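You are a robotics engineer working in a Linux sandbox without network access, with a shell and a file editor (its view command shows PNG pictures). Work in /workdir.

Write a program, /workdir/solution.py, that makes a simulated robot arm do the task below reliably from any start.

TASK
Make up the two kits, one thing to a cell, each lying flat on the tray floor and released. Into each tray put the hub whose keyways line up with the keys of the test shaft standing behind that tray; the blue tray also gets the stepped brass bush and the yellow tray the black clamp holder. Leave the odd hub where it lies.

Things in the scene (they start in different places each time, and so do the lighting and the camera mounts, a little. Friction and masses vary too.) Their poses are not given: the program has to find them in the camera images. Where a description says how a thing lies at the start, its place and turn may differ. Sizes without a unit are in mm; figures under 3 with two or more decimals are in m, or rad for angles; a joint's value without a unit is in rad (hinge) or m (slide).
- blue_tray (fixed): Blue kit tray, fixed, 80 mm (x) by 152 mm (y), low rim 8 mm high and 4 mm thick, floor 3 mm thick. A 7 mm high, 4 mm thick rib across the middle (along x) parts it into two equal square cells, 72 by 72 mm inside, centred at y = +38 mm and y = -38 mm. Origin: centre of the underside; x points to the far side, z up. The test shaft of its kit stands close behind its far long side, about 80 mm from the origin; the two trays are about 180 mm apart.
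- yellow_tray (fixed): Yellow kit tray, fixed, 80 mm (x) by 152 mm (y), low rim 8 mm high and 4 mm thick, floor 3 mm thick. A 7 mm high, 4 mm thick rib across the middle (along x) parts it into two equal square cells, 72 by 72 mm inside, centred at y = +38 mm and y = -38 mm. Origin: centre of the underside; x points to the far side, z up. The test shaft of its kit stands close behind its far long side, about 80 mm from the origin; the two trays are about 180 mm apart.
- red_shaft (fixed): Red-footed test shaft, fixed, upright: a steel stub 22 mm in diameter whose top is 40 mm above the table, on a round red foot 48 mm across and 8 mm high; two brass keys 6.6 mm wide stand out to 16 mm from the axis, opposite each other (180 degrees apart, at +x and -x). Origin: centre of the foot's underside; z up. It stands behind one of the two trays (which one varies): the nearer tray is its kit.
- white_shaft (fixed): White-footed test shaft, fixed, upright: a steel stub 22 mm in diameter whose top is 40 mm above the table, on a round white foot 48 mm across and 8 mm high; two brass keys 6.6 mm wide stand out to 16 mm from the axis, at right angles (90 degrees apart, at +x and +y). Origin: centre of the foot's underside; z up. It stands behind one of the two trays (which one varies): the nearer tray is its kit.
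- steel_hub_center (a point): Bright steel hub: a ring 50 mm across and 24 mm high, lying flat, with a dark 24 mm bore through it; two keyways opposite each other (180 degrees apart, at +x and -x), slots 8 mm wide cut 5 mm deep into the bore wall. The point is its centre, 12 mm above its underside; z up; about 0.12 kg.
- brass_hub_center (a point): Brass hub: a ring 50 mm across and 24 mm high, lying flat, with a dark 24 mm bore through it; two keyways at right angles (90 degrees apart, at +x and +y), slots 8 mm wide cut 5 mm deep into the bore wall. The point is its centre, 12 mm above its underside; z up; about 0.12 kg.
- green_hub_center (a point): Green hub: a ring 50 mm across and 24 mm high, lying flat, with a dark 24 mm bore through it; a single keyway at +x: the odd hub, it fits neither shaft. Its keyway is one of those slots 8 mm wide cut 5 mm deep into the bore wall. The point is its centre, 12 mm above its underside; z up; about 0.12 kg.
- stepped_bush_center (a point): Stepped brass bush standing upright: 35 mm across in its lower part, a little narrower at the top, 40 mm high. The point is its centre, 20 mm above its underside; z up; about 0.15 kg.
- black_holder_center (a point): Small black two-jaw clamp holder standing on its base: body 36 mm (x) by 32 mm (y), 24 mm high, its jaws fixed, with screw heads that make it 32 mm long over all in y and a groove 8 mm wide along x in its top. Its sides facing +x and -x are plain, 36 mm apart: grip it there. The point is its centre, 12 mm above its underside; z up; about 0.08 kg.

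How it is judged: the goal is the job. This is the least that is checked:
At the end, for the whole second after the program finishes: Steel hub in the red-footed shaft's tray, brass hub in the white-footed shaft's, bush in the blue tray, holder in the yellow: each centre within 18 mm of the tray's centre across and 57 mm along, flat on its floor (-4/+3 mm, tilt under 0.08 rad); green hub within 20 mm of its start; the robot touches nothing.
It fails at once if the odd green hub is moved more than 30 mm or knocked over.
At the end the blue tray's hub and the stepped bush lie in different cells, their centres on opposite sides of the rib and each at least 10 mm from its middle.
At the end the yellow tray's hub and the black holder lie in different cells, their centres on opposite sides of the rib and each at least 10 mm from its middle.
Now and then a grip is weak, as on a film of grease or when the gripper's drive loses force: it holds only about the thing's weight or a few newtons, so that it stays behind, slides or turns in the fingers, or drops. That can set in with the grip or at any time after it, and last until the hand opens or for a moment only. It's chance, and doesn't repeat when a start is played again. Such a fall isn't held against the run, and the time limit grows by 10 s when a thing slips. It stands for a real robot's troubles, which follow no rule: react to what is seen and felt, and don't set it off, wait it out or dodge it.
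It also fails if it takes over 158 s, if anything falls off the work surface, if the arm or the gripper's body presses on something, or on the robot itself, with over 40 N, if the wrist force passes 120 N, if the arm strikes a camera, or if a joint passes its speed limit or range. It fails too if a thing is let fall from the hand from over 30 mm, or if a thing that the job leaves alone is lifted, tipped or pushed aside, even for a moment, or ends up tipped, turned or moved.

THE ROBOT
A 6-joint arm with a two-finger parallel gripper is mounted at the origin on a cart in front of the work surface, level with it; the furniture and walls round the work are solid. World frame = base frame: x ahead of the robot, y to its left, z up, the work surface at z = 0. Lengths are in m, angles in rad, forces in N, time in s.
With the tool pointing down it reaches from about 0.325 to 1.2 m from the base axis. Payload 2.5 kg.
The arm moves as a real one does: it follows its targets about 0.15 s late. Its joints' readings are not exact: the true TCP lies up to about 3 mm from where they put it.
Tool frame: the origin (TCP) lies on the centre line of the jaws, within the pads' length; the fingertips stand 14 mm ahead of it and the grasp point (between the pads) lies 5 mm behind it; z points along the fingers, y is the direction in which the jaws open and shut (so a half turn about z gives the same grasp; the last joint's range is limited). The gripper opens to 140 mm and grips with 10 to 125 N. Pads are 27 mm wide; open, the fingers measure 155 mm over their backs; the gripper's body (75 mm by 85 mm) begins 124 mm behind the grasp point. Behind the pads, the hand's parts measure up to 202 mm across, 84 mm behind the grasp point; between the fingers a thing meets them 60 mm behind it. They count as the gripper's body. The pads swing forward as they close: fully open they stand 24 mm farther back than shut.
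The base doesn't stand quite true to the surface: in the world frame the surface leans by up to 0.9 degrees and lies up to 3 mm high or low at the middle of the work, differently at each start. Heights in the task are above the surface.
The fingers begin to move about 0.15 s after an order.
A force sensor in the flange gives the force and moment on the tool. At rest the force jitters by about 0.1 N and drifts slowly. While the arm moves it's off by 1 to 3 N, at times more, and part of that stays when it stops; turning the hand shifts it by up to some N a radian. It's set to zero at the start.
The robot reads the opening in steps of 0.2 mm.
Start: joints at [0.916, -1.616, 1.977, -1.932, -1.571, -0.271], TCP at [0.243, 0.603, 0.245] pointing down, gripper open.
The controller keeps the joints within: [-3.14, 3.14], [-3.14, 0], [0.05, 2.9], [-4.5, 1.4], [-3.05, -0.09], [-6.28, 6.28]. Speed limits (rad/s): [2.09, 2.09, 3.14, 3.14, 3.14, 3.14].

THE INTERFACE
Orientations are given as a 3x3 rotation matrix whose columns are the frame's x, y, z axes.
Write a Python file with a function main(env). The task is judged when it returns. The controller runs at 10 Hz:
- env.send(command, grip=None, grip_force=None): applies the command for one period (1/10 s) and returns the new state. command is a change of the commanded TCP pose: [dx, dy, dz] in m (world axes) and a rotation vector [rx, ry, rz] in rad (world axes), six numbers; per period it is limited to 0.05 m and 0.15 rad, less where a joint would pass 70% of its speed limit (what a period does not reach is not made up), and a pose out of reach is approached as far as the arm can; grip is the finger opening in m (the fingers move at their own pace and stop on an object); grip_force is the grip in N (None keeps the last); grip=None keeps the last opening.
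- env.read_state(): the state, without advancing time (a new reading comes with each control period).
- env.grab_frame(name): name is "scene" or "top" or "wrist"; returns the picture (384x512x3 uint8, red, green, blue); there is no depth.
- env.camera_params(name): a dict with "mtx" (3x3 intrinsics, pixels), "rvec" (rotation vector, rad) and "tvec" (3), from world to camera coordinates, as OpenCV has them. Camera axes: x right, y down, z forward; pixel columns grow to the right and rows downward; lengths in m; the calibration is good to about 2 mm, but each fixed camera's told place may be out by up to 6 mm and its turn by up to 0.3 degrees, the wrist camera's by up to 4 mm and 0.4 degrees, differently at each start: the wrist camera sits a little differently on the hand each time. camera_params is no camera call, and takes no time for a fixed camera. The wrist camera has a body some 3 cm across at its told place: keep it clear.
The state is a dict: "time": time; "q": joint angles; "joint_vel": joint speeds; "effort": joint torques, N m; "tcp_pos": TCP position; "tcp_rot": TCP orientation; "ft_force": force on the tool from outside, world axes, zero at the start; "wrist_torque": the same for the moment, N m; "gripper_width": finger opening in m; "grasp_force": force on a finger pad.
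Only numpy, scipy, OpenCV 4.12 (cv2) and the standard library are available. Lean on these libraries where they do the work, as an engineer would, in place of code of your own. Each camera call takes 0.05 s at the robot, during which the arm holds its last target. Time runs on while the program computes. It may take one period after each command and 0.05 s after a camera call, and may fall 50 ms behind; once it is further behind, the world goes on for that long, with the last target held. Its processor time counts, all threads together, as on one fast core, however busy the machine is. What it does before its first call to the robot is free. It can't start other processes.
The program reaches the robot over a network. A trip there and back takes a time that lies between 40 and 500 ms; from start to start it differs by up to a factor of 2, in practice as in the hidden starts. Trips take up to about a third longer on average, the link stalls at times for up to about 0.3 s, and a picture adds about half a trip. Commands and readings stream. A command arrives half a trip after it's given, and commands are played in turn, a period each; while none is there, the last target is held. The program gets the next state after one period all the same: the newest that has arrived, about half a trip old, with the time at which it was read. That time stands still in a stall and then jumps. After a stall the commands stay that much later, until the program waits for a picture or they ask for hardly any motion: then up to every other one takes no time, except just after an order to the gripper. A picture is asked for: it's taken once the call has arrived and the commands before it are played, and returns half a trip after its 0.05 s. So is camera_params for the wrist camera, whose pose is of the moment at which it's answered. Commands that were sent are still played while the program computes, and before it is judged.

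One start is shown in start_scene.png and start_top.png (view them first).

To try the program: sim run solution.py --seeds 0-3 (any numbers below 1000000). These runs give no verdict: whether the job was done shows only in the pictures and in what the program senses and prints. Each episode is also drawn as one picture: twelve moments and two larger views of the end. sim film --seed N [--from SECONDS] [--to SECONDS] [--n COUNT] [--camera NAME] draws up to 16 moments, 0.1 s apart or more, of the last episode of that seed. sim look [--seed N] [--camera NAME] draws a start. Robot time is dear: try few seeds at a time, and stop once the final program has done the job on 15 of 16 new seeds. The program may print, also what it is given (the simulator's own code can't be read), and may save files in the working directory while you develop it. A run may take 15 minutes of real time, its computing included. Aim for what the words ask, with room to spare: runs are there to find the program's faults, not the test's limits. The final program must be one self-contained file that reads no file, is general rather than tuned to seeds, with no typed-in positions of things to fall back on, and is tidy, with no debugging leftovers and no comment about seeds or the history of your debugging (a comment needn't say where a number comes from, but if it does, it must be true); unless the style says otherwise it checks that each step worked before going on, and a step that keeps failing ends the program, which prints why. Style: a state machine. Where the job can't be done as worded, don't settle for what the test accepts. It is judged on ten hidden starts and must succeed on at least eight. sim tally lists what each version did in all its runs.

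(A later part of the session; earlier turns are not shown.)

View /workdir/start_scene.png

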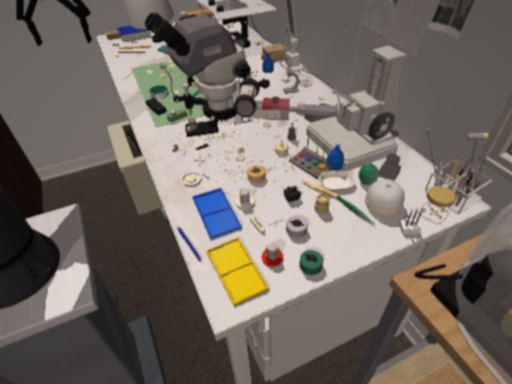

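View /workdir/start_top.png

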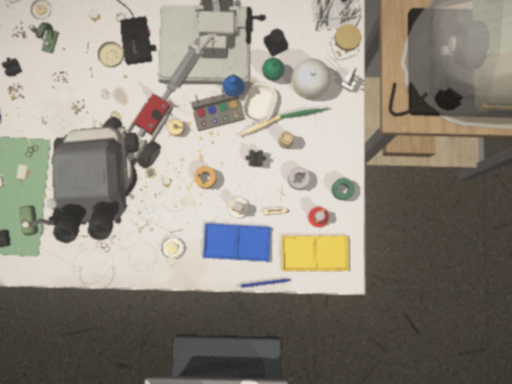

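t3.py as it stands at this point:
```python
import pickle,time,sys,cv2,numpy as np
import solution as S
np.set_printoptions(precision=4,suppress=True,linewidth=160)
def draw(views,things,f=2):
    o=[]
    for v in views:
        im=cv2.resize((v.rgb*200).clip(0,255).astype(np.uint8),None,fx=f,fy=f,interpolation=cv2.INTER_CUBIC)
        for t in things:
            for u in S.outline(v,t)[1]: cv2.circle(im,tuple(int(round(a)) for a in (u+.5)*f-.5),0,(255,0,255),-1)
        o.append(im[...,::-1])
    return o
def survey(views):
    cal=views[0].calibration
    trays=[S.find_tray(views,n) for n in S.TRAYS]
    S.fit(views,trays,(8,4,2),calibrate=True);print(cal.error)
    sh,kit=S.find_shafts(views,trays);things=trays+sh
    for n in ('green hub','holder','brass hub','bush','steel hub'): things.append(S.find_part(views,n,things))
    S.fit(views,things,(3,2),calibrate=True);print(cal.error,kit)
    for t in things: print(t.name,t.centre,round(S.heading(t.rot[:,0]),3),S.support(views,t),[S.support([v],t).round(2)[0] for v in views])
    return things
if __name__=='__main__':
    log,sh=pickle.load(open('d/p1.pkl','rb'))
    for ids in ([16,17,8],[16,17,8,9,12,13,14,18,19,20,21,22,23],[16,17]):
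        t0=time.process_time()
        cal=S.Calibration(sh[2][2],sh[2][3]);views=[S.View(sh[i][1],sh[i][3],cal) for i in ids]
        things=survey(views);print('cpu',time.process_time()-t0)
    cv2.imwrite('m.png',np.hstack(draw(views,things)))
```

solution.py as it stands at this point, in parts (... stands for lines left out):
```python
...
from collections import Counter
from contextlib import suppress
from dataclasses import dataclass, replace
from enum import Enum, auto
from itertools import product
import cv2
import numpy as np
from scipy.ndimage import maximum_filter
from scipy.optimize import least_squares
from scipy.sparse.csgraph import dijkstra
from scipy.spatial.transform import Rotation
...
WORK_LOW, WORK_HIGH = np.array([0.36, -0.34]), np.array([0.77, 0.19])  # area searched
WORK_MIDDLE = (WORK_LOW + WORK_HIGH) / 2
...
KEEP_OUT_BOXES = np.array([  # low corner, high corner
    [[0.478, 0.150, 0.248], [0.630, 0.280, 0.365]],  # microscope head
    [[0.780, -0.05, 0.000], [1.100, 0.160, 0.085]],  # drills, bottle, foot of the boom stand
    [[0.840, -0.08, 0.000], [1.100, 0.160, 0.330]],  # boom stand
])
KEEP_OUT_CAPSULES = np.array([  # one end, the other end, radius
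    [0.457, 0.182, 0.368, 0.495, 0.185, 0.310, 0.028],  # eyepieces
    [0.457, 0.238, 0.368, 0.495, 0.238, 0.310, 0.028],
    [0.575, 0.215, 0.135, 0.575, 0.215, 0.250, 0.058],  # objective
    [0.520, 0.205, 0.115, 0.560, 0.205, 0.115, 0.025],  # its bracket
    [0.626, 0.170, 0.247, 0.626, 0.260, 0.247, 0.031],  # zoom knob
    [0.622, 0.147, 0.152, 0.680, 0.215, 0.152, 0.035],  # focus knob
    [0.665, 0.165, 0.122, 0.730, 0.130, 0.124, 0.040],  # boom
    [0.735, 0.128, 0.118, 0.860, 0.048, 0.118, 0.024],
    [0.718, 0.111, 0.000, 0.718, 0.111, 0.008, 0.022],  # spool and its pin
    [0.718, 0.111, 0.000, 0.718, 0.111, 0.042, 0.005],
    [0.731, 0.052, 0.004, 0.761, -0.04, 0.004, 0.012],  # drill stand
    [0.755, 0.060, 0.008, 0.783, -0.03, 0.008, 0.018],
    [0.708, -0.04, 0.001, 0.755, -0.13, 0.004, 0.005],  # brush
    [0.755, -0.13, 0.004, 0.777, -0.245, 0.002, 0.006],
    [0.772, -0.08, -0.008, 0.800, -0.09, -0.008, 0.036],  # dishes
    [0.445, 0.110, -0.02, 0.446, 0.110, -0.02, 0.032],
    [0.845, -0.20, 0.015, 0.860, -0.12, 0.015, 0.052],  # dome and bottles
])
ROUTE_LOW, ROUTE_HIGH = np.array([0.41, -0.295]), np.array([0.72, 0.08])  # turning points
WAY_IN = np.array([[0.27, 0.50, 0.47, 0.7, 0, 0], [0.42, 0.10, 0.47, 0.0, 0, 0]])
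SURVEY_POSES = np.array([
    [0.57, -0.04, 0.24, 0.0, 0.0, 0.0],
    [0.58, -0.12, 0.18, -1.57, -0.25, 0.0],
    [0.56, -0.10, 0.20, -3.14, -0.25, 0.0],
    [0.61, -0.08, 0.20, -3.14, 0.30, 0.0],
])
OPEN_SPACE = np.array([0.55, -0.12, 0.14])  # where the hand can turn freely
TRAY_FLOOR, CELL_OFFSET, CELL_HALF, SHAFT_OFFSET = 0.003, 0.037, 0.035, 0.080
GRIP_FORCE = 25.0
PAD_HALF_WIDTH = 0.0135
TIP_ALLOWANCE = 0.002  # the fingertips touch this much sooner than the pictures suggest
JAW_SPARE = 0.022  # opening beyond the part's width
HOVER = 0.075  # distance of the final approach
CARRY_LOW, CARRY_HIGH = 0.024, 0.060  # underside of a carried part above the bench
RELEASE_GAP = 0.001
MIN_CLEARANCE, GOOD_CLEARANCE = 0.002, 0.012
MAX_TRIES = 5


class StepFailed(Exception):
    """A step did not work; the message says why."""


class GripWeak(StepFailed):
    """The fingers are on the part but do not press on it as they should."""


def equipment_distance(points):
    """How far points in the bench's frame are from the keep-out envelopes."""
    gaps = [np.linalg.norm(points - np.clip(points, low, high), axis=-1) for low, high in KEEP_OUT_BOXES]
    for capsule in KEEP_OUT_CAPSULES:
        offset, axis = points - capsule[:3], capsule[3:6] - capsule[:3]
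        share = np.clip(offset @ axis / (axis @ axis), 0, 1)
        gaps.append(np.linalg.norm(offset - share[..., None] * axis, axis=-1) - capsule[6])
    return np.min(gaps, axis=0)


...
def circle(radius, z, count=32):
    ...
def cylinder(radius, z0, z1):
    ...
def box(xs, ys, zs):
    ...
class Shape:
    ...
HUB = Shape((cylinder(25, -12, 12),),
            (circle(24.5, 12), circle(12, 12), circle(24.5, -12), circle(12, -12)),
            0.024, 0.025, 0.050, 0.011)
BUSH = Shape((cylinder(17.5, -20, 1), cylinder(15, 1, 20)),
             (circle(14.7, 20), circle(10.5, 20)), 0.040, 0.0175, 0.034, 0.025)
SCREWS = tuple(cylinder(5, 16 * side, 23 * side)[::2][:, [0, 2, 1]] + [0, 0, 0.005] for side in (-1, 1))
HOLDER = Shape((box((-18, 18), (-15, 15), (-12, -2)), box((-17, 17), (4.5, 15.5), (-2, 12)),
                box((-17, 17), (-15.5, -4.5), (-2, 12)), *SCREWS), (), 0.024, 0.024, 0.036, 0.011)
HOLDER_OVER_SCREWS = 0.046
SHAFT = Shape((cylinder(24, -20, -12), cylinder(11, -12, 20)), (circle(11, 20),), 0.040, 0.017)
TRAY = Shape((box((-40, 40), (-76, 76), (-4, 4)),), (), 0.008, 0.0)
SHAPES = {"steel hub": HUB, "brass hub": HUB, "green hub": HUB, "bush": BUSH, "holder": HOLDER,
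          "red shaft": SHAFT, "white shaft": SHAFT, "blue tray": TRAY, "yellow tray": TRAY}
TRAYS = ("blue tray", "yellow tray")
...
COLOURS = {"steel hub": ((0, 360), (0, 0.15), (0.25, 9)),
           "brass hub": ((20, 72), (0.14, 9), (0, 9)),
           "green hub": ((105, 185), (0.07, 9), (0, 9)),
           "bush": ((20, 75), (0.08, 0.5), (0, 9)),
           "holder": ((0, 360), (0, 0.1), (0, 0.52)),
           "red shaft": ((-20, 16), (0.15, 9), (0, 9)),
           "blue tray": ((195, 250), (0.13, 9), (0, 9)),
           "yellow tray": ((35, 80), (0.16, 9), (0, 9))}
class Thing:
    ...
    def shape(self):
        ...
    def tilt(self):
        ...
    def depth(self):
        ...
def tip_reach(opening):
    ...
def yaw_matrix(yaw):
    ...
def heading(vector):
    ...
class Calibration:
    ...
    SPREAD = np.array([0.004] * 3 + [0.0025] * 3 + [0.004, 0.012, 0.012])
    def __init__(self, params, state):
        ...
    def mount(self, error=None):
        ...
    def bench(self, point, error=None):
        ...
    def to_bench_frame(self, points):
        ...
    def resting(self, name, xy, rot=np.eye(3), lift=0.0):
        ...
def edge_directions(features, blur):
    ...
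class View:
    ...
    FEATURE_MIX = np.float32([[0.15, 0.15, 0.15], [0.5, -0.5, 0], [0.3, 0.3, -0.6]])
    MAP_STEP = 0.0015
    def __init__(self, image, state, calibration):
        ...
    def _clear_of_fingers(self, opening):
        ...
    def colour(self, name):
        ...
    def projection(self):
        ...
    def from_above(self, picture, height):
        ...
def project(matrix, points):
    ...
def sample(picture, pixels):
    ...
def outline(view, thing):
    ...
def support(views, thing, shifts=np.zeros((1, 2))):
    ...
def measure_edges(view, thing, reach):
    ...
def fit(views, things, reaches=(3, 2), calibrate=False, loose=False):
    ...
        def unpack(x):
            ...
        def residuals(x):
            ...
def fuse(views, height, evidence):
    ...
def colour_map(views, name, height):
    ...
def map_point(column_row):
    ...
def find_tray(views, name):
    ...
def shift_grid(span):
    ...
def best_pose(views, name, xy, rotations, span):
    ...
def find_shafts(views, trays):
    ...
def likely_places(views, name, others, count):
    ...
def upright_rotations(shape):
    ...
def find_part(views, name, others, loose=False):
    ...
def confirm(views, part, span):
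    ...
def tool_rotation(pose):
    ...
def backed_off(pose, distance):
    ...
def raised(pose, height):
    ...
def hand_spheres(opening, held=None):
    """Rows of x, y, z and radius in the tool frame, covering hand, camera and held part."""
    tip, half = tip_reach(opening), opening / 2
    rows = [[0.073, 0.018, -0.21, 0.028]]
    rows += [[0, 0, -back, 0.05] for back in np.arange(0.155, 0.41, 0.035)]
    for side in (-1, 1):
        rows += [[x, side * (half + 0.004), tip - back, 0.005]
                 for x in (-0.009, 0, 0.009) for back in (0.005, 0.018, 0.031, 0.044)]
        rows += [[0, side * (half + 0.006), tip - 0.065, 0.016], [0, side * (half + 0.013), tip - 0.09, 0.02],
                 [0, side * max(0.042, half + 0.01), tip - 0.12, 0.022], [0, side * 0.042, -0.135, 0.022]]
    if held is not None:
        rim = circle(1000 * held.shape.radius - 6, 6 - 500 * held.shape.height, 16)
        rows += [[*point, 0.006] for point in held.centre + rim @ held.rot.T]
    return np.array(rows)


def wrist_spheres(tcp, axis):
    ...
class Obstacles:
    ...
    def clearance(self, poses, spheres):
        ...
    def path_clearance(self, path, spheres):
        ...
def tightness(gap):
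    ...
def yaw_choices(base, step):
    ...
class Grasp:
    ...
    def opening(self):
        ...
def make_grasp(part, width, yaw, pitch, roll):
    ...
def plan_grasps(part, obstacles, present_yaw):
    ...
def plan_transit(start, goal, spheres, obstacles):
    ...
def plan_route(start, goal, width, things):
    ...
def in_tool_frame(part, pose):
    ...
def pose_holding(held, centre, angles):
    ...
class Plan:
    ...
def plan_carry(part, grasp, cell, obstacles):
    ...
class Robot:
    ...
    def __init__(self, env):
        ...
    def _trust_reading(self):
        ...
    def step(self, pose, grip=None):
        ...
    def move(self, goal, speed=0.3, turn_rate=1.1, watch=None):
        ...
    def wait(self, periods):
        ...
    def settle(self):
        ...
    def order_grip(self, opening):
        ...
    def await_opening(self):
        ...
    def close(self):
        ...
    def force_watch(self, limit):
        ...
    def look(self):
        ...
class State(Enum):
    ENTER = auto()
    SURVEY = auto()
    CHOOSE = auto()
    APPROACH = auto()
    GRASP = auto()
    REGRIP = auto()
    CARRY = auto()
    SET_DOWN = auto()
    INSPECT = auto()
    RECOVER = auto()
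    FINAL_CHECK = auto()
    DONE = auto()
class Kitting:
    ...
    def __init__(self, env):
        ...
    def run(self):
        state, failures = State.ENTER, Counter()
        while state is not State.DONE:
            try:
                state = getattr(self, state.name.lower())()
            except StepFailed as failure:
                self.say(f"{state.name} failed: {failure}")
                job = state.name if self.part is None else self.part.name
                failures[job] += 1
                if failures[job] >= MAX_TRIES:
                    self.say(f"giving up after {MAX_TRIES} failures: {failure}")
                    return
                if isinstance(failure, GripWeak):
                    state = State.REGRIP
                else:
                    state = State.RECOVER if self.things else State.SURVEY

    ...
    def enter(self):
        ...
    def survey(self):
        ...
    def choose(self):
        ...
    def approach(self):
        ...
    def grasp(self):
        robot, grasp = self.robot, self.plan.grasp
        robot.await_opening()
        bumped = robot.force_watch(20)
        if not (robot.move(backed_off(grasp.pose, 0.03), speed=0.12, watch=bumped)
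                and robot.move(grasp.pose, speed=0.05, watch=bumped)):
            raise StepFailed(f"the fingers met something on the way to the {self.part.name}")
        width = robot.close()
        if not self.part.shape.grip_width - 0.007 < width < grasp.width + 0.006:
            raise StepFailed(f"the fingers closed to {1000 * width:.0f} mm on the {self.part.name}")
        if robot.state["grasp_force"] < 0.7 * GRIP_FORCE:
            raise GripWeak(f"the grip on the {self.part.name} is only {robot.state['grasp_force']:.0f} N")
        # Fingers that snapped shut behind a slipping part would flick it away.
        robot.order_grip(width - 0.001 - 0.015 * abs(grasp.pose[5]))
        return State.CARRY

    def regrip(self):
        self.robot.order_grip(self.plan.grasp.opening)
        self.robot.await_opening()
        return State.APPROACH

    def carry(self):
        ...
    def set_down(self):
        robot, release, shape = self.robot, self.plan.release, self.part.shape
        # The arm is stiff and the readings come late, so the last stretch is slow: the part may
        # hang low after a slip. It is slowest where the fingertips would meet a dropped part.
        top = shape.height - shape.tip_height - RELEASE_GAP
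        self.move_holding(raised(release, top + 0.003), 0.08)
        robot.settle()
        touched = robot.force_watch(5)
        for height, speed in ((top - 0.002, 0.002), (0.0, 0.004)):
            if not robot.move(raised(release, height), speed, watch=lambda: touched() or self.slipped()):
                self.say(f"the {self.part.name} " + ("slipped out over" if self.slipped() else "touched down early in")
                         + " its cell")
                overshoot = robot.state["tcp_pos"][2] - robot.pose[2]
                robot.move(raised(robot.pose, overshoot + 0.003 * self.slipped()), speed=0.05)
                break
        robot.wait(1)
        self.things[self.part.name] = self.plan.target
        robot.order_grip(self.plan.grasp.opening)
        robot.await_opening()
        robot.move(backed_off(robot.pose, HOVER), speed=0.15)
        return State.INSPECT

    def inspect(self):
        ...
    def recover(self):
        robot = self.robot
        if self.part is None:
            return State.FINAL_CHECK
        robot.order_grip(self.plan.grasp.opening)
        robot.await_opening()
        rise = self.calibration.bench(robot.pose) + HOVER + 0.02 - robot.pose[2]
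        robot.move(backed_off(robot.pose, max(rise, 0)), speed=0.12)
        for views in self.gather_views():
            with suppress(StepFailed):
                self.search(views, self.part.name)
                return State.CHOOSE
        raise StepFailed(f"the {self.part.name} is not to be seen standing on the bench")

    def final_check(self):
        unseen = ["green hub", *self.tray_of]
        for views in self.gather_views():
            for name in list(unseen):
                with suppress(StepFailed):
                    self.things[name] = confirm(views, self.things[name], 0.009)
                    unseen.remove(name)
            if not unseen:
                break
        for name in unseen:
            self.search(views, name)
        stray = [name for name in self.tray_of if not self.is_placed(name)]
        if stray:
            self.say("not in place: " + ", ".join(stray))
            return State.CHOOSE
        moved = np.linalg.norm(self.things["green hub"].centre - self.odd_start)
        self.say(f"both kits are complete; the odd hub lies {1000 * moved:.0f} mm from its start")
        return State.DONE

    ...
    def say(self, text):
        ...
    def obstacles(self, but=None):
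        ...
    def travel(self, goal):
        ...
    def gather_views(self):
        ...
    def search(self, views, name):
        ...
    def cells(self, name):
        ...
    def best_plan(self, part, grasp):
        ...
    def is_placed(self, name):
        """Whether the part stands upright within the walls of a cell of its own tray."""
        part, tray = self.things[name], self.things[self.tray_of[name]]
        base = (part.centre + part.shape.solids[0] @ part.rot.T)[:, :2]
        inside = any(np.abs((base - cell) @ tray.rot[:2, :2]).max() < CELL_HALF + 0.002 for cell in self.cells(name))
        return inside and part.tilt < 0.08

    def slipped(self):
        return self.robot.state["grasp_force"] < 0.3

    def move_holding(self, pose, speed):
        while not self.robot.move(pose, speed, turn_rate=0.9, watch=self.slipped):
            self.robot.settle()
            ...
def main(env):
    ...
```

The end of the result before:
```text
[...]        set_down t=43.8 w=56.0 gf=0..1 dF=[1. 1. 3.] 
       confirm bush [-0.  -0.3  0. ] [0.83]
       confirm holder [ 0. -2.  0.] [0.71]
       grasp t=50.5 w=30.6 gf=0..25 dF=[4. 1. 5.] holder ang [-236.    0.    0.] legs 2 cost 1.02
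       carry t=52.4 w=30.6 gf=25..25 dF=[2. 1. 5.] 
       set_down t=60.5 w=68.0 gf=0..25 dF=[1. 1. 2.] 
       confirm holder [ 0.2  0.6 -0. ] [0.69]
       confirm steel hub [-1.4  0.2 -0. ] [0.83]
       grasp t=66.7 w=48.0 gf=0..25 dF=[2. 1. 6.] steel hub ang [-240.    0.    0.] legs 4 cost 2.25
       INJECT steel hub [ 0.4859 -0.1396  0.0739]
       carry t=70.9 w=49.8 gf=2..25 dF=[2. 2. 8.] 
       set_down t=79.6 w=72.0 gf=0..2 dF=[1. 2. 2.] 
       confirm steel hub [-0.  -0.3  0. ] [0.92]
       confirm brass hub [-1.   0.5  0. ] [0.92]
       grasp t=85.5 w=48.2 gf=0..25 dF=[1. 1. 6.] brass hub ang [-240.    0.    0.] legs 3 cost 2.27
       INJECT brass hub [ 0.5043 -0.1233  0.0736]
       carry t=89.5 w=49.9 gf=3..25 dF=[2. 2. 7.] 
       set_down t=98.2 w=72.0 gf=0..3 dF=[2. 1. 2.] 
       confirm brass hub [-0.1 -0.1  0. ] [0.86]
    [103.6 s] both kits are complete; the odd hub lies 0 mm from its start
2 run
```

```bash
cd /workdir; python3 - <<'E'
t=open('solution.py').read()
a=t.index("class StepFailed");b=t.index("def equipment_distance")
t=t[:a]+'''class StepFailed(Exception):
    """A step did not work. The message says why; retry may name the state to go on with."""

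    def __init__(self, message, retry=None):
        super().__init__(message)
        self.retry = retry


'''+t[b:]
t=t.replace('''                if isinstance(failure, GripWeak):
                    state = State.REGRIP
                else:
                    state = State.RECOVER if self.things else State.SURVEY''','''                state = failure.retry or (State.RECOVER if self.things else State.SURVEY)''')
t=t.replace('''        if robot.state["grasp_force"] < 0.7 * GRIP_FORCE:
            raise GripWeak(f"the grip on the {self.part.name} is only {robot.state['grasp_force']:.0f} N")''','''        force = robot.state["grasp_force"]
        if force < 0.7 * GRIP_FORCE:
            raise StepFailed(f"the grip on the {self.part.name} is only {force:.0f} N", State.REGRIP)''')
t=t.replace('''        self.robot.order_grip(self.plan.grasp.opening)
        self.robot.await_opening()
        return State.APPROACH''','''        self.let_go(HOVER)
        return State.APPROACH''')
t=t.replace('''        robot.order_grip(self.plan.grasp.opening)
        robot.await_opening()
        robot.move(backed_off(robot.pose, HOVER), speed=0.15)
''','''        self.let_go(HOVER)
''')
t=t.replace('''        robot = self.robot
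        if self.part is None:
            return State.FINAL_CHECK
        robot.order_grip(self.plan.grasp.opening)
        robot.await_opening()
        rise = self.calibration.bench(robot.pose) + HOVER + 0.02 - robot.pose[2]
        robot.move(backed_off(robot.pose, max(rise, 0)), speed=0.12)
''','''        if self.part is None:
            return State.FINAL_CHECK
        height = self.robot.pose[2] - self.calibration.bench(self.robot.pose)
        self.let_go(max(HOVER + 0.025 - height, 0))
''')
t=t.replace('''            self.say("not in place: " + ", ".join(stray))
            return State.CHOOSE''','''            raise StepFailed("not in place: " + ", ".join(stray), State.CHOOSE)''')
t=t.replace('''    def slipped(self):''','''    def let_go(self, retreat):
        self.robot.order_grip(self.plan.grasp.opening)
        self.robot.await_opening()
        self.robot.move(backed_off(self.robot.pose, retreat), speed=0.15)

    def slipped(self):''')
t=t.replace("rim = circle(1000 * held.shape.radius - 6,","rim = circle(1000 * held.shape.radius - 9,")
open('solution.py','w').write(t)
E
awk 'length>115{print FILENAME": "FNR": "length}' solution.py; cat solution.py | sed -n '1,110p;330,900p'
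```

```bash
cd /workdir; python3 -c "
from t3 import *
log,sh=pickle.load(open('d/p1.pkl','rb'));cal=S.Calibration(sh[2][2],sh[2][3])
path=[np.r_[0.243,0.603,0.245,1.187,0,0],*S.WAY_IN,*S.SURVEY_POSES,S.SURVEY_POSES[0]]
print([S.Obstacles([],cal).path_clearance(path[i:i+2],S.hand_spheres(.14)).round(3) for i in range(len(path)-1)])"; sed -n '700,900p' solution.py
```

```text
solution.py: 305: 120
solution.py: 357: 120
solution.py: 631: 120
solution.py: 639: 119
solution.py: 897: 122
solution.py: 959: 119
solution.py: 1053: 117
"""Make up the two kits: a hub and a second part into each tray, one to a cell.

The wrist camera does the measuring. Models of the things are fitted to the edges in
several pictures, together with the camera's mounting error and the lean of the bench.
Grasps and moves are checked against the things and the fixed equipment on the bench.
A state machine picks, carries and places each part, and checks every step.

A hand pose is [x, y, z, yaw, pitch, roll]: yaw about the vertical, pitch about the jaw
axis, roll the slope of the jaw axis. With no pitch and no roll the tool points down.
"""
from collections import Counter
from contextlib import suppress
from dataclasses import dataclass, replace
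from enum import Enum, auto
from itertools import product

import cv2
import numpy as np
from scipy.ndimage import maximum_filter
from scipy.optimize import least_squares
from scipy.sparse.csgraph import dijkstra
from scipy.spatial.transform import Rotation

# ---------------------------------------------------------------------------- work cell

WORK_LOW, WORK_HIGH = np.array([0.36, -0.34]), np.array([0.77, 0.19])  # area searched
WORK_MIDDLE = (WORK_LOW + WORK_HIGH) / 2

# Envelopes of the fixed equipment, with heights above the bench. Nothing is picked or
# placed by these figures; the arm only keeps out of them.
KEEP_OUT_BOXES = np.array([  # low corner, high corner
    [[0.478, 0.150, 0.248], [0.630, 0.280, 0.365]],  # microscope head
    [[0.780, -0.05, 0.000], [1.100, 0.160, 0.085]],  # drills, bottle, foot of the boom stand
    [[0.840, -0.08, 0.000], [1.100, 0.160, 0.330]],  # boom stand
])
KEEP_OUT_CAPSULES = np.array([  # one end, the other end, radius
    [0.457, 0.182, 0.368, 0.495, 0.185, 0.310, 0.028],  # eyepieces
    [0.457, 0.238, 0.368, 0.495, 0.238, 0.310, 0.028],
    [0.575, 0.215, 0.135, 0.575, 0.215, 0.250, 0.058],  # objective
    [0.520, 0.205, 0.115, 0.560, 0.205, 0.115, 0.025],  # its bracket
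    [0.626, 0.170, 0.247, 0.626, 0.260, 0.247, 0.031],  # zoom knob
    [0.622, 0.147, 0.152, 0.680, 0.215, 0.152, 0.035],  # focus knob
    [0.665, 0.165, 0.122, 0.730, 0.130, 0.124, 0.040],  # boom
    [0.735, 0.128, 0.118, 0.860, 0.048, 0.118, 0.024],
    [0.718, 0.111, 0.000, 0.718, 0.111, 0.008, 0.022],  # spool and its pin
    [0.718, 0.111, 0.000, 0.718, 0.111, 0.042, 0.005],
    [0.731, 0.052, 0.004, 0.761, -0.04, 0.004, 0.012],  # drill stand
    [0.755, 0.060, 0.008, 0.783, -0.03, 0.008, 0.018],
    [0.708, -0.04, 0.001, 0.755, -0.13, 0.004, 0.005],  # brush
    [0.755, -0.13, 0.004, 0.777, -0.245, 0.002, 0.006],
    [0.772, -0.08, -0.008, 0.800, -0.09, -0.008, 0.036],  # dishes
    [0.445, 0.110, -0.02, 0.446, 0.110, -0.02, 0.032],
    [0.845, -0.20, 0.015, 0.860, -0.12, 0.015, 0.052],  # dome and bottles
])
ROUTE_LOW, ROUTE_HIGH = np.array([0.41, -0.295]), np.array([0.72, 0.08])  # turning points

WAY_IN = np.array([[0.27, 0.50, 0.47, 0.7, 0, 0], [0.42, 0.10, 0.47, 0.0, 0, 0]])
SURVEY_POSES = np.array([
    [0.57, -0.04, 0.24, 0.0, 0.0, 0.0],
    [0.58, -0.12, 0.18, -1.57, -0.25, 0.0],
    [0.56, -0.10, 0.20, -3.14, -0.25, 0.0],
    [0.61, -0.08, 0.20, -3.14, 0.30, 0.0],
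])
OPEN_SPACE = np.array([0.55, -0.12, 0.14])  # where the hand can turn freely

TRAY_FLOOR, CELL_OFFSET, CELL_HALF, SHAFT_OFFSET = 0.003, 0.037, 0.035, 0.080

GRIP_FORCE = 25.0
PAD_HALF_WIDTH = 0.0135
TIP_ALLOWANCE = 0.002  # the fingertips touch this much sooner than the pictures suggest
JAW_SPARE = 0.022  # opening beyond the part's width
HOVER = 0.075  # distance of the final approach
CARRY_LOW, CARRY_HIGH = 0.024, 0.060  # underside of a carried part above the bench
RELEASE_GAP = 0.001
MIN_CLEARANCE, GOOD_CLEARANCE = 0.002, 0.012
MAX_TRIES = 5


class StepFailed(Exception):
    """A step did not work. The message says why; retry may name the state to go on with."""

    def __init__(self, message, retry=None):
        super().__init__(message)
        self.retry = retry


def equipment_distance(points):
    """How far points in the bench's frame are from the keep-out envelopes."""
    gaps = [np.linalg.norm(points - np.clip(points, low, high), axis=-1) for low, high in KEEP_OUT_BOXES]
    for capsule in KEEP_OUT_CAPSULES:
        offset, axis = points - capsule[:3], capsule[3:6] - capsule[:3]
        share = np.clip(offset @ axis / (axis @ axis), 0, 1)
        gaps.append(np.linalg.norm(offset - share[..., None] * axis, axis=-1) - capsule[6])
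    return np.min(gaps, axis=0)


# ------------------------------------------------------------------------------- shapes

def circle(radius, z, count=32):
    angle = np.linspace(0, 2 * np.pi, count, endpoint=False)
    return np.c_[radius * np.cos(angle), radius * np.sin(angle), np.full(count, z)] / 1000


def cylinder(radius, z0, z1):
    return np.vstack([circle(radius, z0), circle(radius, z1)])


def box(xs, ys, zs):
    return np.array(list(product(xs, ys, zs))) / 1000



def support(views, thing, shifts=np.zeros((1, 2))):
    """How well the pictures bear out the thing's edges, up to 1, for each shift in x and y."""
    total, seen, count = 0.0, 0.0, 0
    for view in views:
        _, pixels, normals = outline(view, thing)
        matrix = view.projection()[0]
        moves = project(matrix, thing.centre + np.pad(shifts, ((0, 0), (0, 1)))) - project(matrix, thing.centre)
        pixels = pixels + moves[:, None]
        wanted = np.c_[normals[:, 0] ** 2 - normals[:, 1] ** 2, 2 * normals[:, 0] * normals[:, 1]]
        free = sample(view.free, pixels)
        total += (np.einsum("spk,pk->sp", sample(view.edges, pixels), wanted) * free).sum(axis=1)
        seen += free.sum(axis=1)
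        count += len(normals)
    return total / np.maximum(seen, 0.6 * count / np.sqrt(len(views)))


def measure_edges(view, thing, reach):
    """Model edge points, their normals, and the pixels where the picture shows those edges."""
    points, pixels, normals = outline(view, thing)
    steps = np.arange(-reach - 1, reach + 1.01, 0.5)
    lines = pixels[:, None] + normals[:, None] * steps[:, None]
    profile = sample(view.features, lines)
    strength = np.linalg.norm(profile[:, 2:] - profile[:, :-2], axis=2)
    peak = 1 + (strength * np.exp(-(steps[1:-1] / reach) ** 2))[:, 1:-1].argmax(axis=1)
    before, at, after = (strength[np.arange(len(peak)), peak + k] for k in (-1, 0, 1))
    offset = steps[1:-1][peak] + np.clip(0.25 * (after - before) / np.maximum(2 * at - before - after, 1e-6), -0.5, 0.5)
    good = (at > 0.025) & (sample(view.free, lines).min(axis=1) > 0.5)
    return points[good], normals[good], (pixels + normals * offset[:, None])[good]


def fit(views, things, reaches=(3, 2), calibrate=False, loose=False):
    """Move the things, and with calibrate the calibration too, onto the edges in the views.

    Things keep their tilt and their height above the bench unless loose is set.
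    """
    calibration = views[0].calibration
    spread = np.array([0.02, 0.02, 0.008, 0.2, 0.2, 0.2] if loose else [0.02, 0.02, 1, 1, 1, 0.2])
    free = np.arange(6) if loose else np.array([0, 1, 5])
    for reach in reaches:
        batches = [(index, view, *measure_edges(view, thing, reach))
                   for (index, thing), view in product(enumerate(things), views)]
        batches = [batch for batch in batches if len(batch[2]) >= 12]
        if not batches:
            return
        sizes = [len(batch[2]) for batch in batches]
        owner = np.repeat([batch[0] for batch in batches], sizes)
        tcp_pos = np.repeat([batch[1].tcp_pos for batch in batches], sizes, axis=0)
        tcp_rot = np.repeat([batch[1].tcp_rot for batch in batches], sizes, axis=0)
        points, normals, pixels = (np.vstack([batch[k] for batch in batches]) for k in (2, 3, 4))
        centres = np.array([thing.centre for thing in things])
        arms = points - centres[owner]
        before = calibration.error

        def unpack(x):
            error = x[:9] * calibration.SPREAD if calibrate else before
            moves = np.zeros((len(things), 6))
            moves[:, free] = x[9 * calibrate:].reshape(len(things), -1) * spread[free]
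            moves[:, 2] += calibration.bench(centres + moves[:, :3], error) - calibration.bench(centres, before)
            moves[:, 3:5] += (error - before)[[8, 7]] * [1, -1]
            return error, moves

        def residuals(x):
            error, moves = unpack(x)
            world = points + moves[owner, :3] + np.cross(moves[owner, 3:], arms)
            rot, pos = calibration.mount(error)
            rays = (np.einsum("nji,nj->ni", tcp_rot, world - tcp_pos) - pos) @ rot @ calibration.intrinsics.T
            miss = ((rays[:, :2] / rays[:, 2:] - pixels) * normals).sum(axis=1)
            # An outline that looks a little too fat or thin all round says nothing of range.
            fatness = np.bincount(owner, np.clip(miss, -1, 1)) / (np.bincount(owner) + 2)
            miss -= fatness[owner]
            return np.r_[np.sign(miss) * np.sqrt(np.log1p((miss / (0.2 * reach)) ** 2)) * 0.3, x]

        start = np.r_[before / calibration.SPREAD if calibrate else [], np.zeros(len(things) * len(free))]
        error, moves = unpack(least_squares(residuals, start, method="lm", ftol=1e-4).x)
        calibration.error = error
        for thing, move in zip(things, moves):
            thing.centre = thing.centre + move[:3]
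            thing.rot = Rotation.from_rotvec(move[3:]).as_matrix() @ thing.rot


def fuse(views, height, evidence):
    """The mean of evidence(view), a map from above, over the views that show each place."""
    weights = [view.from_above(view.free, height) for view in views]
    total = sum(evidence(view).T * weight.T for view, weight in zip(views, weights))
    return (total / np.maximum(sum(weights).T, 0.9)).T


def colour_map(views, name, height):
    return fuse(views, height, lambda view: view.from_above(view.colour(name), height))


def map_point(column_row):
    return WORK_LOW + View.MAP_STEP * np.asarray(column_row, float)


def find_tray(views, name):
    mask = (colour_map(views, name, TRAY.height / 2) > 0.5).astype(np.uint8)
    mask = cv2.morphologyEx(mask, cv2.MORPH_CLOSE, np.ones((3, 3), np.uint8))
    mask = cv2.morphologyEx(mask, cv2.MORPH_OPEN, np.ones((13, 13), np.uint8))
    for contour in cv2.findContours(mask, cv2.RETR_EXTERNAL, cv2.CHAIN_APPROX_SIMPLE)[0]:
        middle, size, angle = cv2.minAreaRect(contour)
        if np.allclose(np.sort(size) * View.MAP_STEP, [0.080, 0.152], atol=0.018):
            yaw = (np.radians(angle + 90 * (size[0] > size[1])) + np.pi / 2) % np.pi - np.pi / 2
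            return views[0].calibration.resting(name, map_point(middle), yaw_matrix(yaw))
    raise StepFailed(f"the {name} is not to be seen")


def shift_grid(span):
    steps = np.arange(-span, span + 1e-6, 0.0015)
    return np.array(list(product(steps, steps)))


def best_pose(views, name, xy, rotations, span):
    """The best supported pose within span of xy among the rotations, and its support."""
    shifts = shift_grid(span)
    calibration = views[0].calibration
    scores = np.array([support(views, calibration.resting(name, xy, rot), shifts) for rot in rotations])
    turn, shift = np.unravel_index(scores.argmax(), scores.shape)
    return calibration.resting(name, xy + shifts[shift], rotations[turn]), scores.max()


def find_shafts(views, trays):
    """The two shafts, and for each the name of the tray it stands behind."""
    red = colour_map(views, "red shaft", 0.008)
    places = map_point(np.dstack(np.meshgrid(np.arange(red.shape[1]), np.arange(red.shape[0]))))
    behind = [tray.centre[:2] + SHAFT_OFFSET * tray.rot[:2, 0] for tray in trays]
    redness = [red[np.linalg.norm(places - xy, axis=2) < 0.035].mean() for xy in behind]
    if max(redness) < max(0.08, 4 * min(redness)):
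        raise StepFailed("it is unclear which shaft has the red foot")
    names = ("red shaft", "white shaft") if redness[0] > redness[1] else ("white shaft", "red shaft")
    shafts = [best_pose(views, name, xy, [np.eye(3)], 0.024)[0] for name, xy in zip(names, behind)]
    return shafts, {name: tray.name for name, tray in zip(names, trays)}


def likely_places(views, name, others, count):
    """Peaks of the evidence for a part: its colour, times its roundness or its darkness."""
    shape, step = SHAPES[name], View.MAP_STEP
    dx, dy = np.meshgrid(*[np.arange(-21, 22) * step] * 2)
    radius, angle = np.hypot(dx, dy), np.arctan2(dy, dx)
    face = (radius > 0.015) & (radius < 0.023) if shape is HUB else radius < 0.015
    height = shape.height if shape is HUB else shape.height / 2
    evidence = cv2.filter2D(colour_map(views, name, height), -1, face / face.sum())
    if shape is HOLDER:
        surround = (radius > 0.025) & (radius < 0.032)
        brightness = fuse(views, height, lambda view: view.from_above(view.features[..., 0], height))
        evidence *= 3 * cv2.filter2D(brightness, -1, surround / surround.sum() - face / face.sum())
    else:
        bands = [np.exp(-((radius - ring[0, 0]) / step) ** 2) for ring in shape.rings if ring[0, 2] > 0]
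        band = sum(b / b.sum() for b in bands) / len(bands)
        edges = fuse(views, shape.height,
                     lambda view: edge_directions(view.from_above(view.features, shape.height), 0.6))
        evidence *= (0.2 + cv2.filter2D(edges[..., 0], -1, band * np.cos(2 * angle))
                     + cv2.filter2D(edges[..., 1], -1, band * np.sin(2 * angle)))
    rows, columns = np.nonzero((evidence == maximum_filter(evidence, 25)) & (evidence > 0.08))
    places = map_point(np.c_[columns, rows][np.argsort(-evidence[rows, columns])])
    vacant = ((places > WORK_LOW + 0.02) & (places < WORK_HIGH - 0.02)).all(axis=1)
    vacant &= equipment_distance(np.c_[places, np.full(len(places), 0.01)]) > 0.005
    for other in others:
        vacant &= np.linalg.norm(places - other.centre[:2], axis=1) >= other.shape.radius
    return places[vacant][:count]


def upright_rotations(shape):
    return [yaw_matrix(yaw) for yaw in (np.radians(np.arange(0, 180, 7.5)) if shape is HOLDER else [0])]


def find_part(views, name, others, loose=False):
    """Search the whole work area. With loose, the part may be leaning on something."""
    found = [best_pose(views, name, xy, upright_rotations(SHAPES[name]), 0.009)
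             for xy in likely_places(views, name, others, 4)]
    if found:
        part = max(found, key=lambda pair: pair[1])[0]
        fit(views, [part], reaches=(4, 3, 2), loose=loose)
        if support(views, part)[0] > 0.5:
            part.centre[2] = max(part.centre[2], views[0].calibration.bench(part.centre) + part.shape.height / 2)
            return part
    raise StepFailed(f"the {name} is not to be seen standing on the bench")


def confirm(views, part, span):
    """The part as the views show it, which must be within span of where it is expected."""
    shifts = shift_grid(span)
< truncated lines 302-350 >
    return np.stack(centres, axis=1), span > 0.23


@dataclass
class Obstacles:
    """The fixed equipment, and the things that stand higher than the fingertips go."""
    things: list
    calibration: Calibration

    def clearance(self, poses, spheres):
        """For each hand pose, the least gap to an obstacle."""
        rot = tool_rotation(poses).as_matrix()
        wrist, reachable = wrist_spheres(poses[:, :3], rot[:, :, 2])
        centres = np.hstack([poses[:, None, :3] + spheres[:, :3] @ rot.transpose(0, 2, 1), wrist])
        radii = np.r_[spheres[:, 3], np.full(wrist.shape[1], 0.05)]
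        gaps = [equipment_distance(self.calibration.to_bench_frame(centres))]
        for thing in self.things:
            offset = centres - thing.centre
            radius = thing.shape.radius + 0.01 * np.sin(thing.tilt)
            gaps.append(np.hypot(np.maximum(np.hypot(offset[..., 0], offset[..., 1]) - radius, 0),
                                 np.maximum(offset[..., 2] - thing.depth, 0)))
        return np.where(reachable, (np.min(gaps, axis=0) - radii).min(axis=1), -1.0)

    def path_clearance(self, path, spheres):
        poses = [np.linspace(a, b, 2 + int(np.abs((b - a) * [1, 1, 1, 0.15, 0.3, 0.3]).max() / 0.012))
                 for a, b in zip(path, path[1:])]
        return self.clearance(np.vstack(poses), spheres).min()


def tightness(gap):
    """A cost that is 0 with good clearance and infinite with too little."""
    return np.where(gap < MIN_CLEARANCE, np.inf, 3 * np.maximum(1 - gap / GOOD_CLEARANCE, 0) ** 2)


def yaw_choices(base, step):
    """base plus multiples of step, over the range that the last joint is to use."""
    yaws = base % step + step * np.arange(-int(7 / step), int(7 / step))
    return yaws[(yaws > -5.2) & (yaws < 2.1)]


@dataclass
class Grasp:
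    pose: np.ndarray
    width: float  # of the part between the pads

    @property
    def opening(self):
        return self.width + JAW_SPARE


def make_grasp(part, width, yaw, pitch, roll):
    """The grasp with the part between the pads and the fingertips well off the bench."""
    rot = tool_rotation([0, 0, 0, yaw, pitch, roll]).as_matrix()
    lowest_corner = PAD_HALF_WIDTH * abs(rot[2, 0]) + (width / 2 + 0.007) * abs(rot[2, 1])
    tip = part.centre + [0, 0, part.shape.tip_height - part.shape.height / 2 + lowest_corner + TIP_ALLOWANCE]
    # A pitched pad reaches lowest at one corner: bring that corner towards the part's middle.
    tip[:2] += 0.016 * np.sin(pitch) * np.cos(pitch) * np.array([np.cos(yaw), np.sin(yaw)])
    return Grasp(np.r_[tip - tip_reach(width) * rot[:, 2], yaw, pitch, roll], width)


def plan_grasps(part, obstacles, present_yaw):
    """Yield grasps that fit, best first by clearance, upright hand and little turning.

    The holder is taken by its plain sides; by its screw heads only if the hand has no
    room for that.
    """
    if part.shape is HOLDER:
        groove, pitches = heading(part.rot[:, 0]), np.radians(np.arange(-40, 41, 5))
        families = [(HOLDER.grip_width, yaw_choices(groove + np.pi / 2, np.pi), pitches, np.radians([-8, -4, 0, 4, 8])),
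                    (HOLDER_OVER_SCREWS, yaw_choices(groove, np.pi), pitches, [0])]
    else:
        families = [(part.shape.grip_width, yaw_choices(0, np.pi / 12), np.radians(np.arange(-30, 31, 6)), [0])]
    for width, *angles in families:
        grasps = [make_grasp(part, width, *triple) for triple in product(*angles)]
        poses = np.array([grasp.pose for grasp in grasps])
        spheres = hand_spheres(grasps[0].opening)
        gap = np.min([obstacles.clearance(backed_off(poses, back), spheres) for back in (0, HOVER / 2, HOVER)], axis=0)
        cost = (tightness(gap - 0.001) + 2 * np.abs(poses[:, 4]) + 12 * np.abs(poses[:, 5])
                + 0.08 * np.abs(poses[:, 3] - present_yaw))
        yield from (grasps[k] for k in np.argsort(cost)[:4] if np.isfinite(cost[k]))


def plan_transit(start, goal, spheres, obstacles):
    """Waypoints for the empty hand: straight, or by way of the open space."""
    leave, arrive = np.r_[OPEN_SPACE, start[3:]], np.r_[OPEN_SPACE, goal[3:]]
    paths = [[goal], [arrive, goal], [leave, goal], [leave, arrive, goal]]
    costs = [tightness(obstacles.path_clearance([start, *path], spheres)) + 0.1 * len(path) for path in paths]
    if np.isinf(min(costs)):
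        raise StepFailed("there is no clear way for the hand")
    return paths[np.argmin(costs)]


def plan_route(start, goal, width, things):
    """The shortest way in x and y that takes a part round the things, or None."""
    centres = np.array([thing.centre[:2] for thing in things])
    radii = np.array([thing.shape.radius for thing in things]) + max(width, 0.04) / 2 + 0.021
    nodes = (centres[:, None] + 1.05 * radii[:, None, None] * circle(1000, 0, 12)[:, :2]).reshape(-1, 2)
    nodes = np.vstack([start, goal, nodes[((nodes > ROUTE_LOW) & (nodes < ROUTE_HIGH)).all(axis=1)]])
    radii = np.minimum(radii, np.linalg.norm(centres - nodes[:2, None], axis=2).min(axis=0) - 0.001)
    legs = nodes[None] - nodes[:, None]
    lengths = np.linalg.norm(legs, axis=2)
    passable = np.ones(lengths.shape, bool)
    for centre, radius in zip(centres, radii):
        offset = (centre - nodes)[:, None]
        share = np.clip((offset * legs).sum(axis=2) / (lengths ** 2 + 1e-12), 0, 1)
        passable &= np.linalg.norm(offset - share[..., None] * legs, axis=2) > radius
    previous = dijkstra((lengths + 0.04) * passable, indices=0, return_predecessors=True)[1]
    if previous[1] < 0:
        return None
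    order = [1]
    while order[-1] != 0:
        order.append(previous[order[-1]])
    return nodes[order[::-1]]


def in_tool_frame(part, pose):
    rot = tool_rotation(pose).as_matrix()
    return replace(part, centre=rot.T @ (part.centre - pose[:3]), rot=rot.T @ part.rot)


def pose_holding(held, centre, angles):
    """The hand pose with these angles that puts the held part's centre at centre."""
    return np.r_[centre - tool_rotation(np.r_[0, 0, 0, angles]).apply(held.centre), angles]


@dataclass
class Plan:
    grasp: Grasp
    path: list  # from the lift-off to above the cell
    release: np.ndarray
    target: Thing  # the part as it is to lie
    cost: float


def plan_carry(part, grasp, cell, obstacles):
    """Carry low and round the other things, so that a slip is only a short fall.

    Where they bar the way, carry above them, but still not over the odd hub.
    """
    calibration, start = obstacles.calibration, grasp.pose
    held = in_tool_frame(part, start)
    loaded, opened = hand_spheres(grasp.width, held), hand_spheres(grasp.opening)
    target = calibration.resting(part.name, cell, lift=TRAY_FLOOR)
    odd = [thing for thing in obstacles.things if thing.name == "green hub"]
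    downward = -tool_rotation(start).as_matrix()[2, 2]
    best = None
    for height, avoided, penalty in ((CARRY_LOW, obstacles.things, 0), (CARRY_HIGH, odd, 2)):
        lifted = backed_off(start, height / downward)
        route = plan_route((part.centre + lifted[:3] - start[:3])[:2], cell, grasp.width, avoided)
        if route is None:
            continue
        run = np.cumsum(np.linalg.norm(np.diff(route, axis=0), axis=1)) + 1e-6
        stops = np.c_[route, calibration.bench(route) + height + part.shape.height / 2][1:]
        for yaw in sorted(yaw_choices(start[3], np.pi / 8), key=lambda yaw: abs(yaw - start[3])):
            cost = penalty + run[-1] + 0.15 * abs(yaw - start[3])
            if best is not None and cost > best.cost:
                break
            # Rolled pads may or may not have squared the part up to them: halve the roll.
            angles = np.array([yaw, start[4], start[5] / 2])
            release = raised(pose_holding(held, target.centre, angles), RELEASE_GAP + 0.018 * abs(angles[2]))
            cost += tightness(obstacles.path_clearance([release, backed_off(release, HOVER)], opened))
            if np.isinf(cost):
                continue
            for delay in (1, 3):  # turn evenly, or late
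                path = [lifted] + [pose_holding(held, stop, start[3:] + share ** delay * (angles - start[3:]))
                                   for stop, share in zip(stops, run / run[-1])]
                total = cost + tightness(obstacles.path_clearance([*path, release], loaded))
                if total < (np.inf if best is None else best.cost):
                    turned = replace(target, rot=yaw_matrix(heading(part.rot[:, 0]) + yaw - start[3]))
                    best = Plan(grasp, path, release, turned, float(total))
    return best


# -------------------------------------------------------------------------------- robot

class Robot:
    """Smooth moves, the gripper and the wrist camera, over the delayed link."""

    def __init__(self, env):
        self.env = env
        params = env.camera_params("wrist")
        self.state = env.read_state()
        self.calibration = Calibration(params, self.state)
        self.pose = np.r_[self.state["tcp_pos"], heading(self.state["tcp_rot"][:, 0]), 0, 0]
        self.opening = self.state["gripper_width"]
        self._trust_reading()

    def _trust_reading(self):
        self.sent_pos, self.sent_rot = self.state["tcp_pos"], Rotation.from_matrix(self.state["tcp_rot"])

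    def step(self, pose, grip=None):
        rot = tool_rotation(pose)
        command = np.r_[pose[:3] - self.sent_pos, (rot * self.sent_rot.inv()).as_rotvec()]
        self.state = self.env.send(command, grip=grip, grip_force=GRIP_FORCE)
        self.pose, self.sent_pos, self.sent_rot = pose, pose[:3], rot

    def move(self, goal, speed=0.3, turn_rate=1.1, watch=None):
        """Move in a straight line; return False if watch() cut the move short."""
        start = self.pose
        change = goal - start
        cruise = max(np.linalg.norm(change[:3]) / speed, np.linalg.norm(change[3:]) / turn_rate)
        count = int(np.ceil(10 * cruise)) + 3
        pace = np.minimum(np.minimum(np.arange(1, count + 1), np.arange(count, 0, -1)), 4)
        for share in np.cumsum(pace) / pace.sum():
            self.step(start + share * change)
            if watch is not None and watch():
                return False
        return True

    def wait(self, periods):
        for _ in range(periods):
            self.step(self.pose)

    def settle(self):
        """Wait until the readings show the arm at rest at its target."""
        for _ in range(25):
            self.step(self.pose)
            if (np.abs(self.state["joint_vel"]).max() < 0.01
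                    and np.linalg.norm(self.state["tcp_pos"] - self.pose[:3]) < 0.0006):
                return
        self._trust_reading()

    def order_grip(self, opening):
        self.opening = opening
        self.step(self.pose, grip=opening)

    def await_opening(self):
        for _ in range(40):
            if abs(self.state["gripper_width"] - self.opening) < 0.003:
                return
            self.step(self.pose)
        raise StepFailed("the fingers do not reach their opening")

    def close(self):
        """Close the fingers until they stop; return the width at which they did."""
        before = self.state["gripper_width"]
        self.order_grip(0.0)
        steady = self.state
        for _ in range(40):
            self.step(self.pose)
            width = self.state["gripper_width"]
            if abs(width - steady["gripper_width"]) > 0.0005 or width > before - 0.002:
                steady = self.state
            elif self.state["time"] - steady["time"] > 0.25:
                break
        return self.state["gripper_width"]

    def force_watch(self, limit):
        rest = self.state["ft_force"]
        return lambda: np.linalg.norm(self.state["ft_force"] - rest) > limit

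    def look(self):
        self.settle()
        image = self.env.grab_frame("wrist")
        self.state = self.env.read_state()
        return View(image, self.state, self.calibration)


# ------------------------------------------------------------------------ state machine

class State(Enum):
    ENTER = auto()
    SURVEY = auto()
    CHOOSE = auto()
    APPROACH = auto()
    GRASP = auto()
    REGRIP = auto()
    CARRY = auto()
    SET_DOWN = auto()
    INSPECT = auto()
    RECOVER = auto()
    FINAL_CHECK = auto()
    DONE = auto()


class Kitting:
    """Each state is the method of the same name; it returns the next state."""

    def __init__(self, env):
        self.robot = Robot(env)
        self.calibration = self.robot.calibration
        self.things = {}
        self.tray_of = {}  # part's name -> its tray's name
        self.odd_start = None
        self.part = self.plan = None

    def run(self):
        state, failures = State.ENTER, Counter()
        while state is not State.DONE:
            try:
                state = getattr(self, state.name.lower())()
            except StepFailed as failure:
                self.say(f"{state.name} failed: {failure}")
                job = state.name if self.part is None else self.part.name
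                failures[job] += 1
                if failures[job] >= MAX_TRIES:
                    self.say(f"giving up after {MAX_TRIES} failures: {failure}")
                    return
                state = failure.retry or (State.RECOVER if self.things else State.SURVEY)

    # States

    def enter(self):
        for pose in WAY_IN:
            self.robot.move(pose, speed=0.4)
        return State.SURVEY

    def survey(self):
        views = []
        for pose in SURVEY_POSES:
            self.robot.move(pose)
            views.append(self.robot.look())
        trays = [find_tray(views, name) for name in TRAYS]
        fit(views, trays, reaches=(8, 4), calibrate=True)
        shafts, kit = find_shafts(views, trays)
        things = trays + shafts
        for name in ("green hub", "holder", "brass hub", "bush", "steel hub"):
            things.append(find_part(views, name, things))
        fit(views, things, calibrate=True)
        self.things = {thing.name: thing for thing in things}
        self.odd_start = self.things["green hub"].centre
        # The steel hub's keyways match the red-footed shaft, the brass hub's the white-footed.
        self.tray_of = {"steel hub": kit["red shaft"], "brass hub": kit["white shaft"],
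                        "bush": "blue tray", "holder": "yellow tray"}
        self.say(f"kits: {self.tray_of}")
        return State.CHOOSE

    def choose(self):
        self.part = None
        waiting = [self.things[name] for name in self.tray_of if not self.is_placed(name)]
        if not waiting:
            return State.FINAL_CHECK
        options = []
        for part in waiting:
            plans = (self.best_plan(part, grasp) for grasp in plan_grasps(part, self.obstacles(part), self.robot.pose[3]))
            plan = next((plan for plan in plans if plan is not None), None)
            if plan is not None:
                options.append((plan.cost + 2 * part.centre[0], part, plan))  # near parts first
```

```text
[np.float64(0.232), np.float64(0.088), np.float64(0.035), np.float64(0.087), np.float64(0.147), np.float64(0.123), np.float64(0.087)]
    Where they bar the way, carry above them, but still not over the odd hub.
    """
    calibration, start = obstacles.calibration, grasp.pose
    held = in_tool_frame(part, start)
    loaded, opened = hand_spheres(grasp.width, held), hand_spheres(grasp.opening)
    target = calibration.resting(part.name, cell, lift=TRAY_FLOOR)
    odd = [thing for thing in obstacles.things if thing.name == "green hub"]
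    downward = -tool_rotation(start).as_matrix()[2, 2]
    best = None
    for height, avoided, penalty in ((CARRY_LOW, obstacles.things, 0), (CARRY_HIGH, odd, 2)):
        lifted = backed_off(start, height / downward)
        route = plan_route((part.centre + lifted[:3] - start[:3])[:2], cell, grasp.width, avoided)
        if route is None:
            continue
        run = np.cumsum(np.linalg.norm(np.diff(route, axis=0), axis=1)) + 1e-6
        stops = np.c_[route, calibration.bench(route) + height + part.shape.height / 2][1:]
        for yaw in sorted(yaw_choices(start[3], np.pi / 8), key=lambda yaw: abs(yaw - start[3])):
            cost = penalty + run[-1] + 0.15 * abs(yaw - start[3])
            if best is not None and cost > best.cost:
                break
            # Rolled pads may or may not have squared the part up to them: halve the roll.
            angles = np.array([yaw, start[4], start[5] / 2])
            release = raised(pose_holding(held, target.centre, angles), RELEASE_GAP + 0.018 * abs(angles[2]))
            cost += tightness(obstacles.path_clearance([release, backed_off(release, HOVER)], opened))
            if np.isinf(cost):
                continue
            for delay in (1, 3):  # turn evenly, or late
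                path = [lifted] + [pose_holding(held, stop, start[3:] + share ** delay * (angles - start[3:]))
                                   for stop, share in zip(stops, run / run[-1])]
                total = cost + tightness(obstacles.path_clearance([*path, release], loaded))
                if total < (np.inf if best is None else best.cost):
                    turned = replace(target, rot=yaw_matrix(heading(part.rot[:, 0]) + yaw - start[3]))
                    best = Plan(grasp, path, release, turned, float(total))
    return best


# -------------------------------------------------------------------------------- robot

class Robot:
    """Smooth moves, the gripper and the wrist camera, over the delayed link."""

    def __init__(self, env):
        self.env = env
        params = env.camera_params("wrist")
        self.state = env.read_state()
        self.calibration = Calibration(params, self.state)
        self.pose = np.r_[self.state["tcp_pos"], heading(self.state["tcp_rot"][:, 0]), 0, 0]
        self.opening = self.state["gripper_width"]
        self._trust_reading()

    def _trust_reading(self):
        self.sent_pos, self.sent_rot = self.state["tcp_pos"], Rotation.from_matrix(self.state["tcp_rot"])

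    def step(self, pose, grip=None):
        rot = tool_rotation(pose)
        command = np.r_[pose[:3] - self.sent_pos, (rot * self.sent_rot.inv()).as_rotvec()]
        self.state = self.env.send(command, grip=grip, grip_force=GRIP_FORCE)
        self.pose, self.sent_pos, self.sent_rot = pose, pose[:3], rot

    def move(self, goal, speed=0.3, turn_rate=1.1, watch=None):
        """Move in a straight line; return False if watch() cut the move short."""
        start = self.pose
        change = goal - start
        cruise = max(np.linalg.norm(change[:3]) / speed, np.linalg.norm(change[3:]) / turn_rate)
        count = int(np.ceil(10 * cruise)) + 3
        pace = np.minimum(np.minimum(np.arange(1, count + 1), np.arange(count, 0, -1)), 4)
        for share in np.cumsum(pace) / pace.sum():
            self.step(start + share * change)
            if watch is not None and watch():
                return False
        return True

    def wait(self, periods):
        for _ in range(periods):
            self.step(self.pose)

    def settle(self):
        """Wait until the readings show the arm at rest at its target."""
        for _ in range(25):
            self.step(self.pose)
            if (np.abs(self.state["joint_vel"]).max() < 0.01
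                    and np.linalg.norm(self.state["tcp_pos"] - self.pose[:3]) < 0.0006):
                return
        self._trust_reading()

    def order_grip(self, opening):
        self.opening = opening
        self.step(self.pose, grip=opening)

    def await_opening(self):
        for _ in range(40):
            if abs(self.state["gripper_width"] - self.opening) < 0.003:
                return
            self.step(self.pose)
        raise StepFailed("the fingers do not reach their opening")

    def close(self):
        """Close the fingers until they stop; return the width at which they did."""
        before = self.state["gripper_width"]
        self.order_grip(0.0)
        steady = self.state
        for _ in range(40):
            self.step(self.pose)
            width = self.state["gripper_width"]
            if abs(width - steady["gripper_width"]) > 0.0005 or width > before - 0.002:
                steady = self.state
            elif self.state["time"] - steady["time"] > 0.25:
                break
        return self.state["gripper_width"]

    def force_watch(self, limit):
        rest = self.state["ft_force"]
        return lambda: np.linalg.norm(self.state["ft_force"] - rest) > limit

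    def look(self):
        self.settle()
        image = self.env.grab_frame("wrist")
        self.state = self.env.read_state()
        return View(image, self.state, self.calibration)


# ------------------------------------------------------------------------ state machine

class State(Enum):
    ENTER = auto()
    SURVEY = auto()
    CHOOSE = auto()
    APPROACH = auto()
    GRASP = auto()
    REGRIP = auto()
    CARRY = auto()
    SET_DOWN = auto()
    INSPECT = auto()
    RECOVER = auto()
    FINAL_CHECK = auto()
    DONE = auto()


class Kitting:
    """Each state is the method of the same name; it returns the next state."""

    def __init__(self, env):
        self.robot = Robot(env)
        self.calibration = self.robot.calibration
        self.things = {}
        self.tray_of = {}  # part's name -> its tray's name
        self.odd_start = None
        self.part = self.plan = None

    def run(self):
        state, failures = State.ENTER, Counter()
        while state is not State.DONE:
            try:
                state = getattr(self, state.name.lower())()
            except StepFailed as failure:
                self.say(f"{state.name} failed: {failure}")
                job = state.name if self.part is None else self.part.name
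                failures[job] += 1
                if failures[job] >= MAX_TRIES:
                    self.say(f"giving up after {MAX_TRIES} failures: {failure}")
                    return
                state = failure.retry or (State.RECOVER if self.things else State.SURVEY)

    # States

    def enter(self):
        for pose in WAY_IN:
            self.robot.move(pose, speed=0.4)
        return State.SURVEY

    def survey(self):
        views = []
        for pose in SURVEY_POSES:
            self.robot.move(pose)
            views.append(self.robot.look())
        trays = [find_tray(views, name) for name in TRAYS]
        fit(views, trays, reaches=(8, 4), calibrate=True)
        shafts, kit = find_shafts(views, trays)
        things = trays + shafts
        for name in ("green hub", "holder", "brass hub", "bush", "steel hub"):
            things.append(find_part(views, name, things))
        fit(views, things, calibrate=True)
        self.things = {thing.name: thing for thing in things}
        self.odd_start = self.things["green hub"].centre
        # The steel hub's keyways match the red-footed shaft, the brass hub's the white-footed.
        self.tray_of = {"steel hub": kit["red shaft"], "brass hub": kit["white shaft"],
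                        "bush": "blue tray", "holder": "yellow tray"}
        self.say(f"kits: {self.tray_of}")
        return State.CHOOSE

    def choose(self):
        self.part = None
        waiting = [self.things[name] for name in self.tray_of if not self.is_placed(name)]
        if not waiting:
            return State.FINAL_CHECK
        options = []
        for part in waiting:
            plans = (self.best_plan(part, grasp) for grasp in plan_grasps(part, self.obstacles(part), self.robot.pose[3]))
            plan = next((plan for plan in plans if plan is not None), None)
            if plan is not None:
                options.append((plan.cost + 2 * part.centre[0], part, plan))  # near parts first
```

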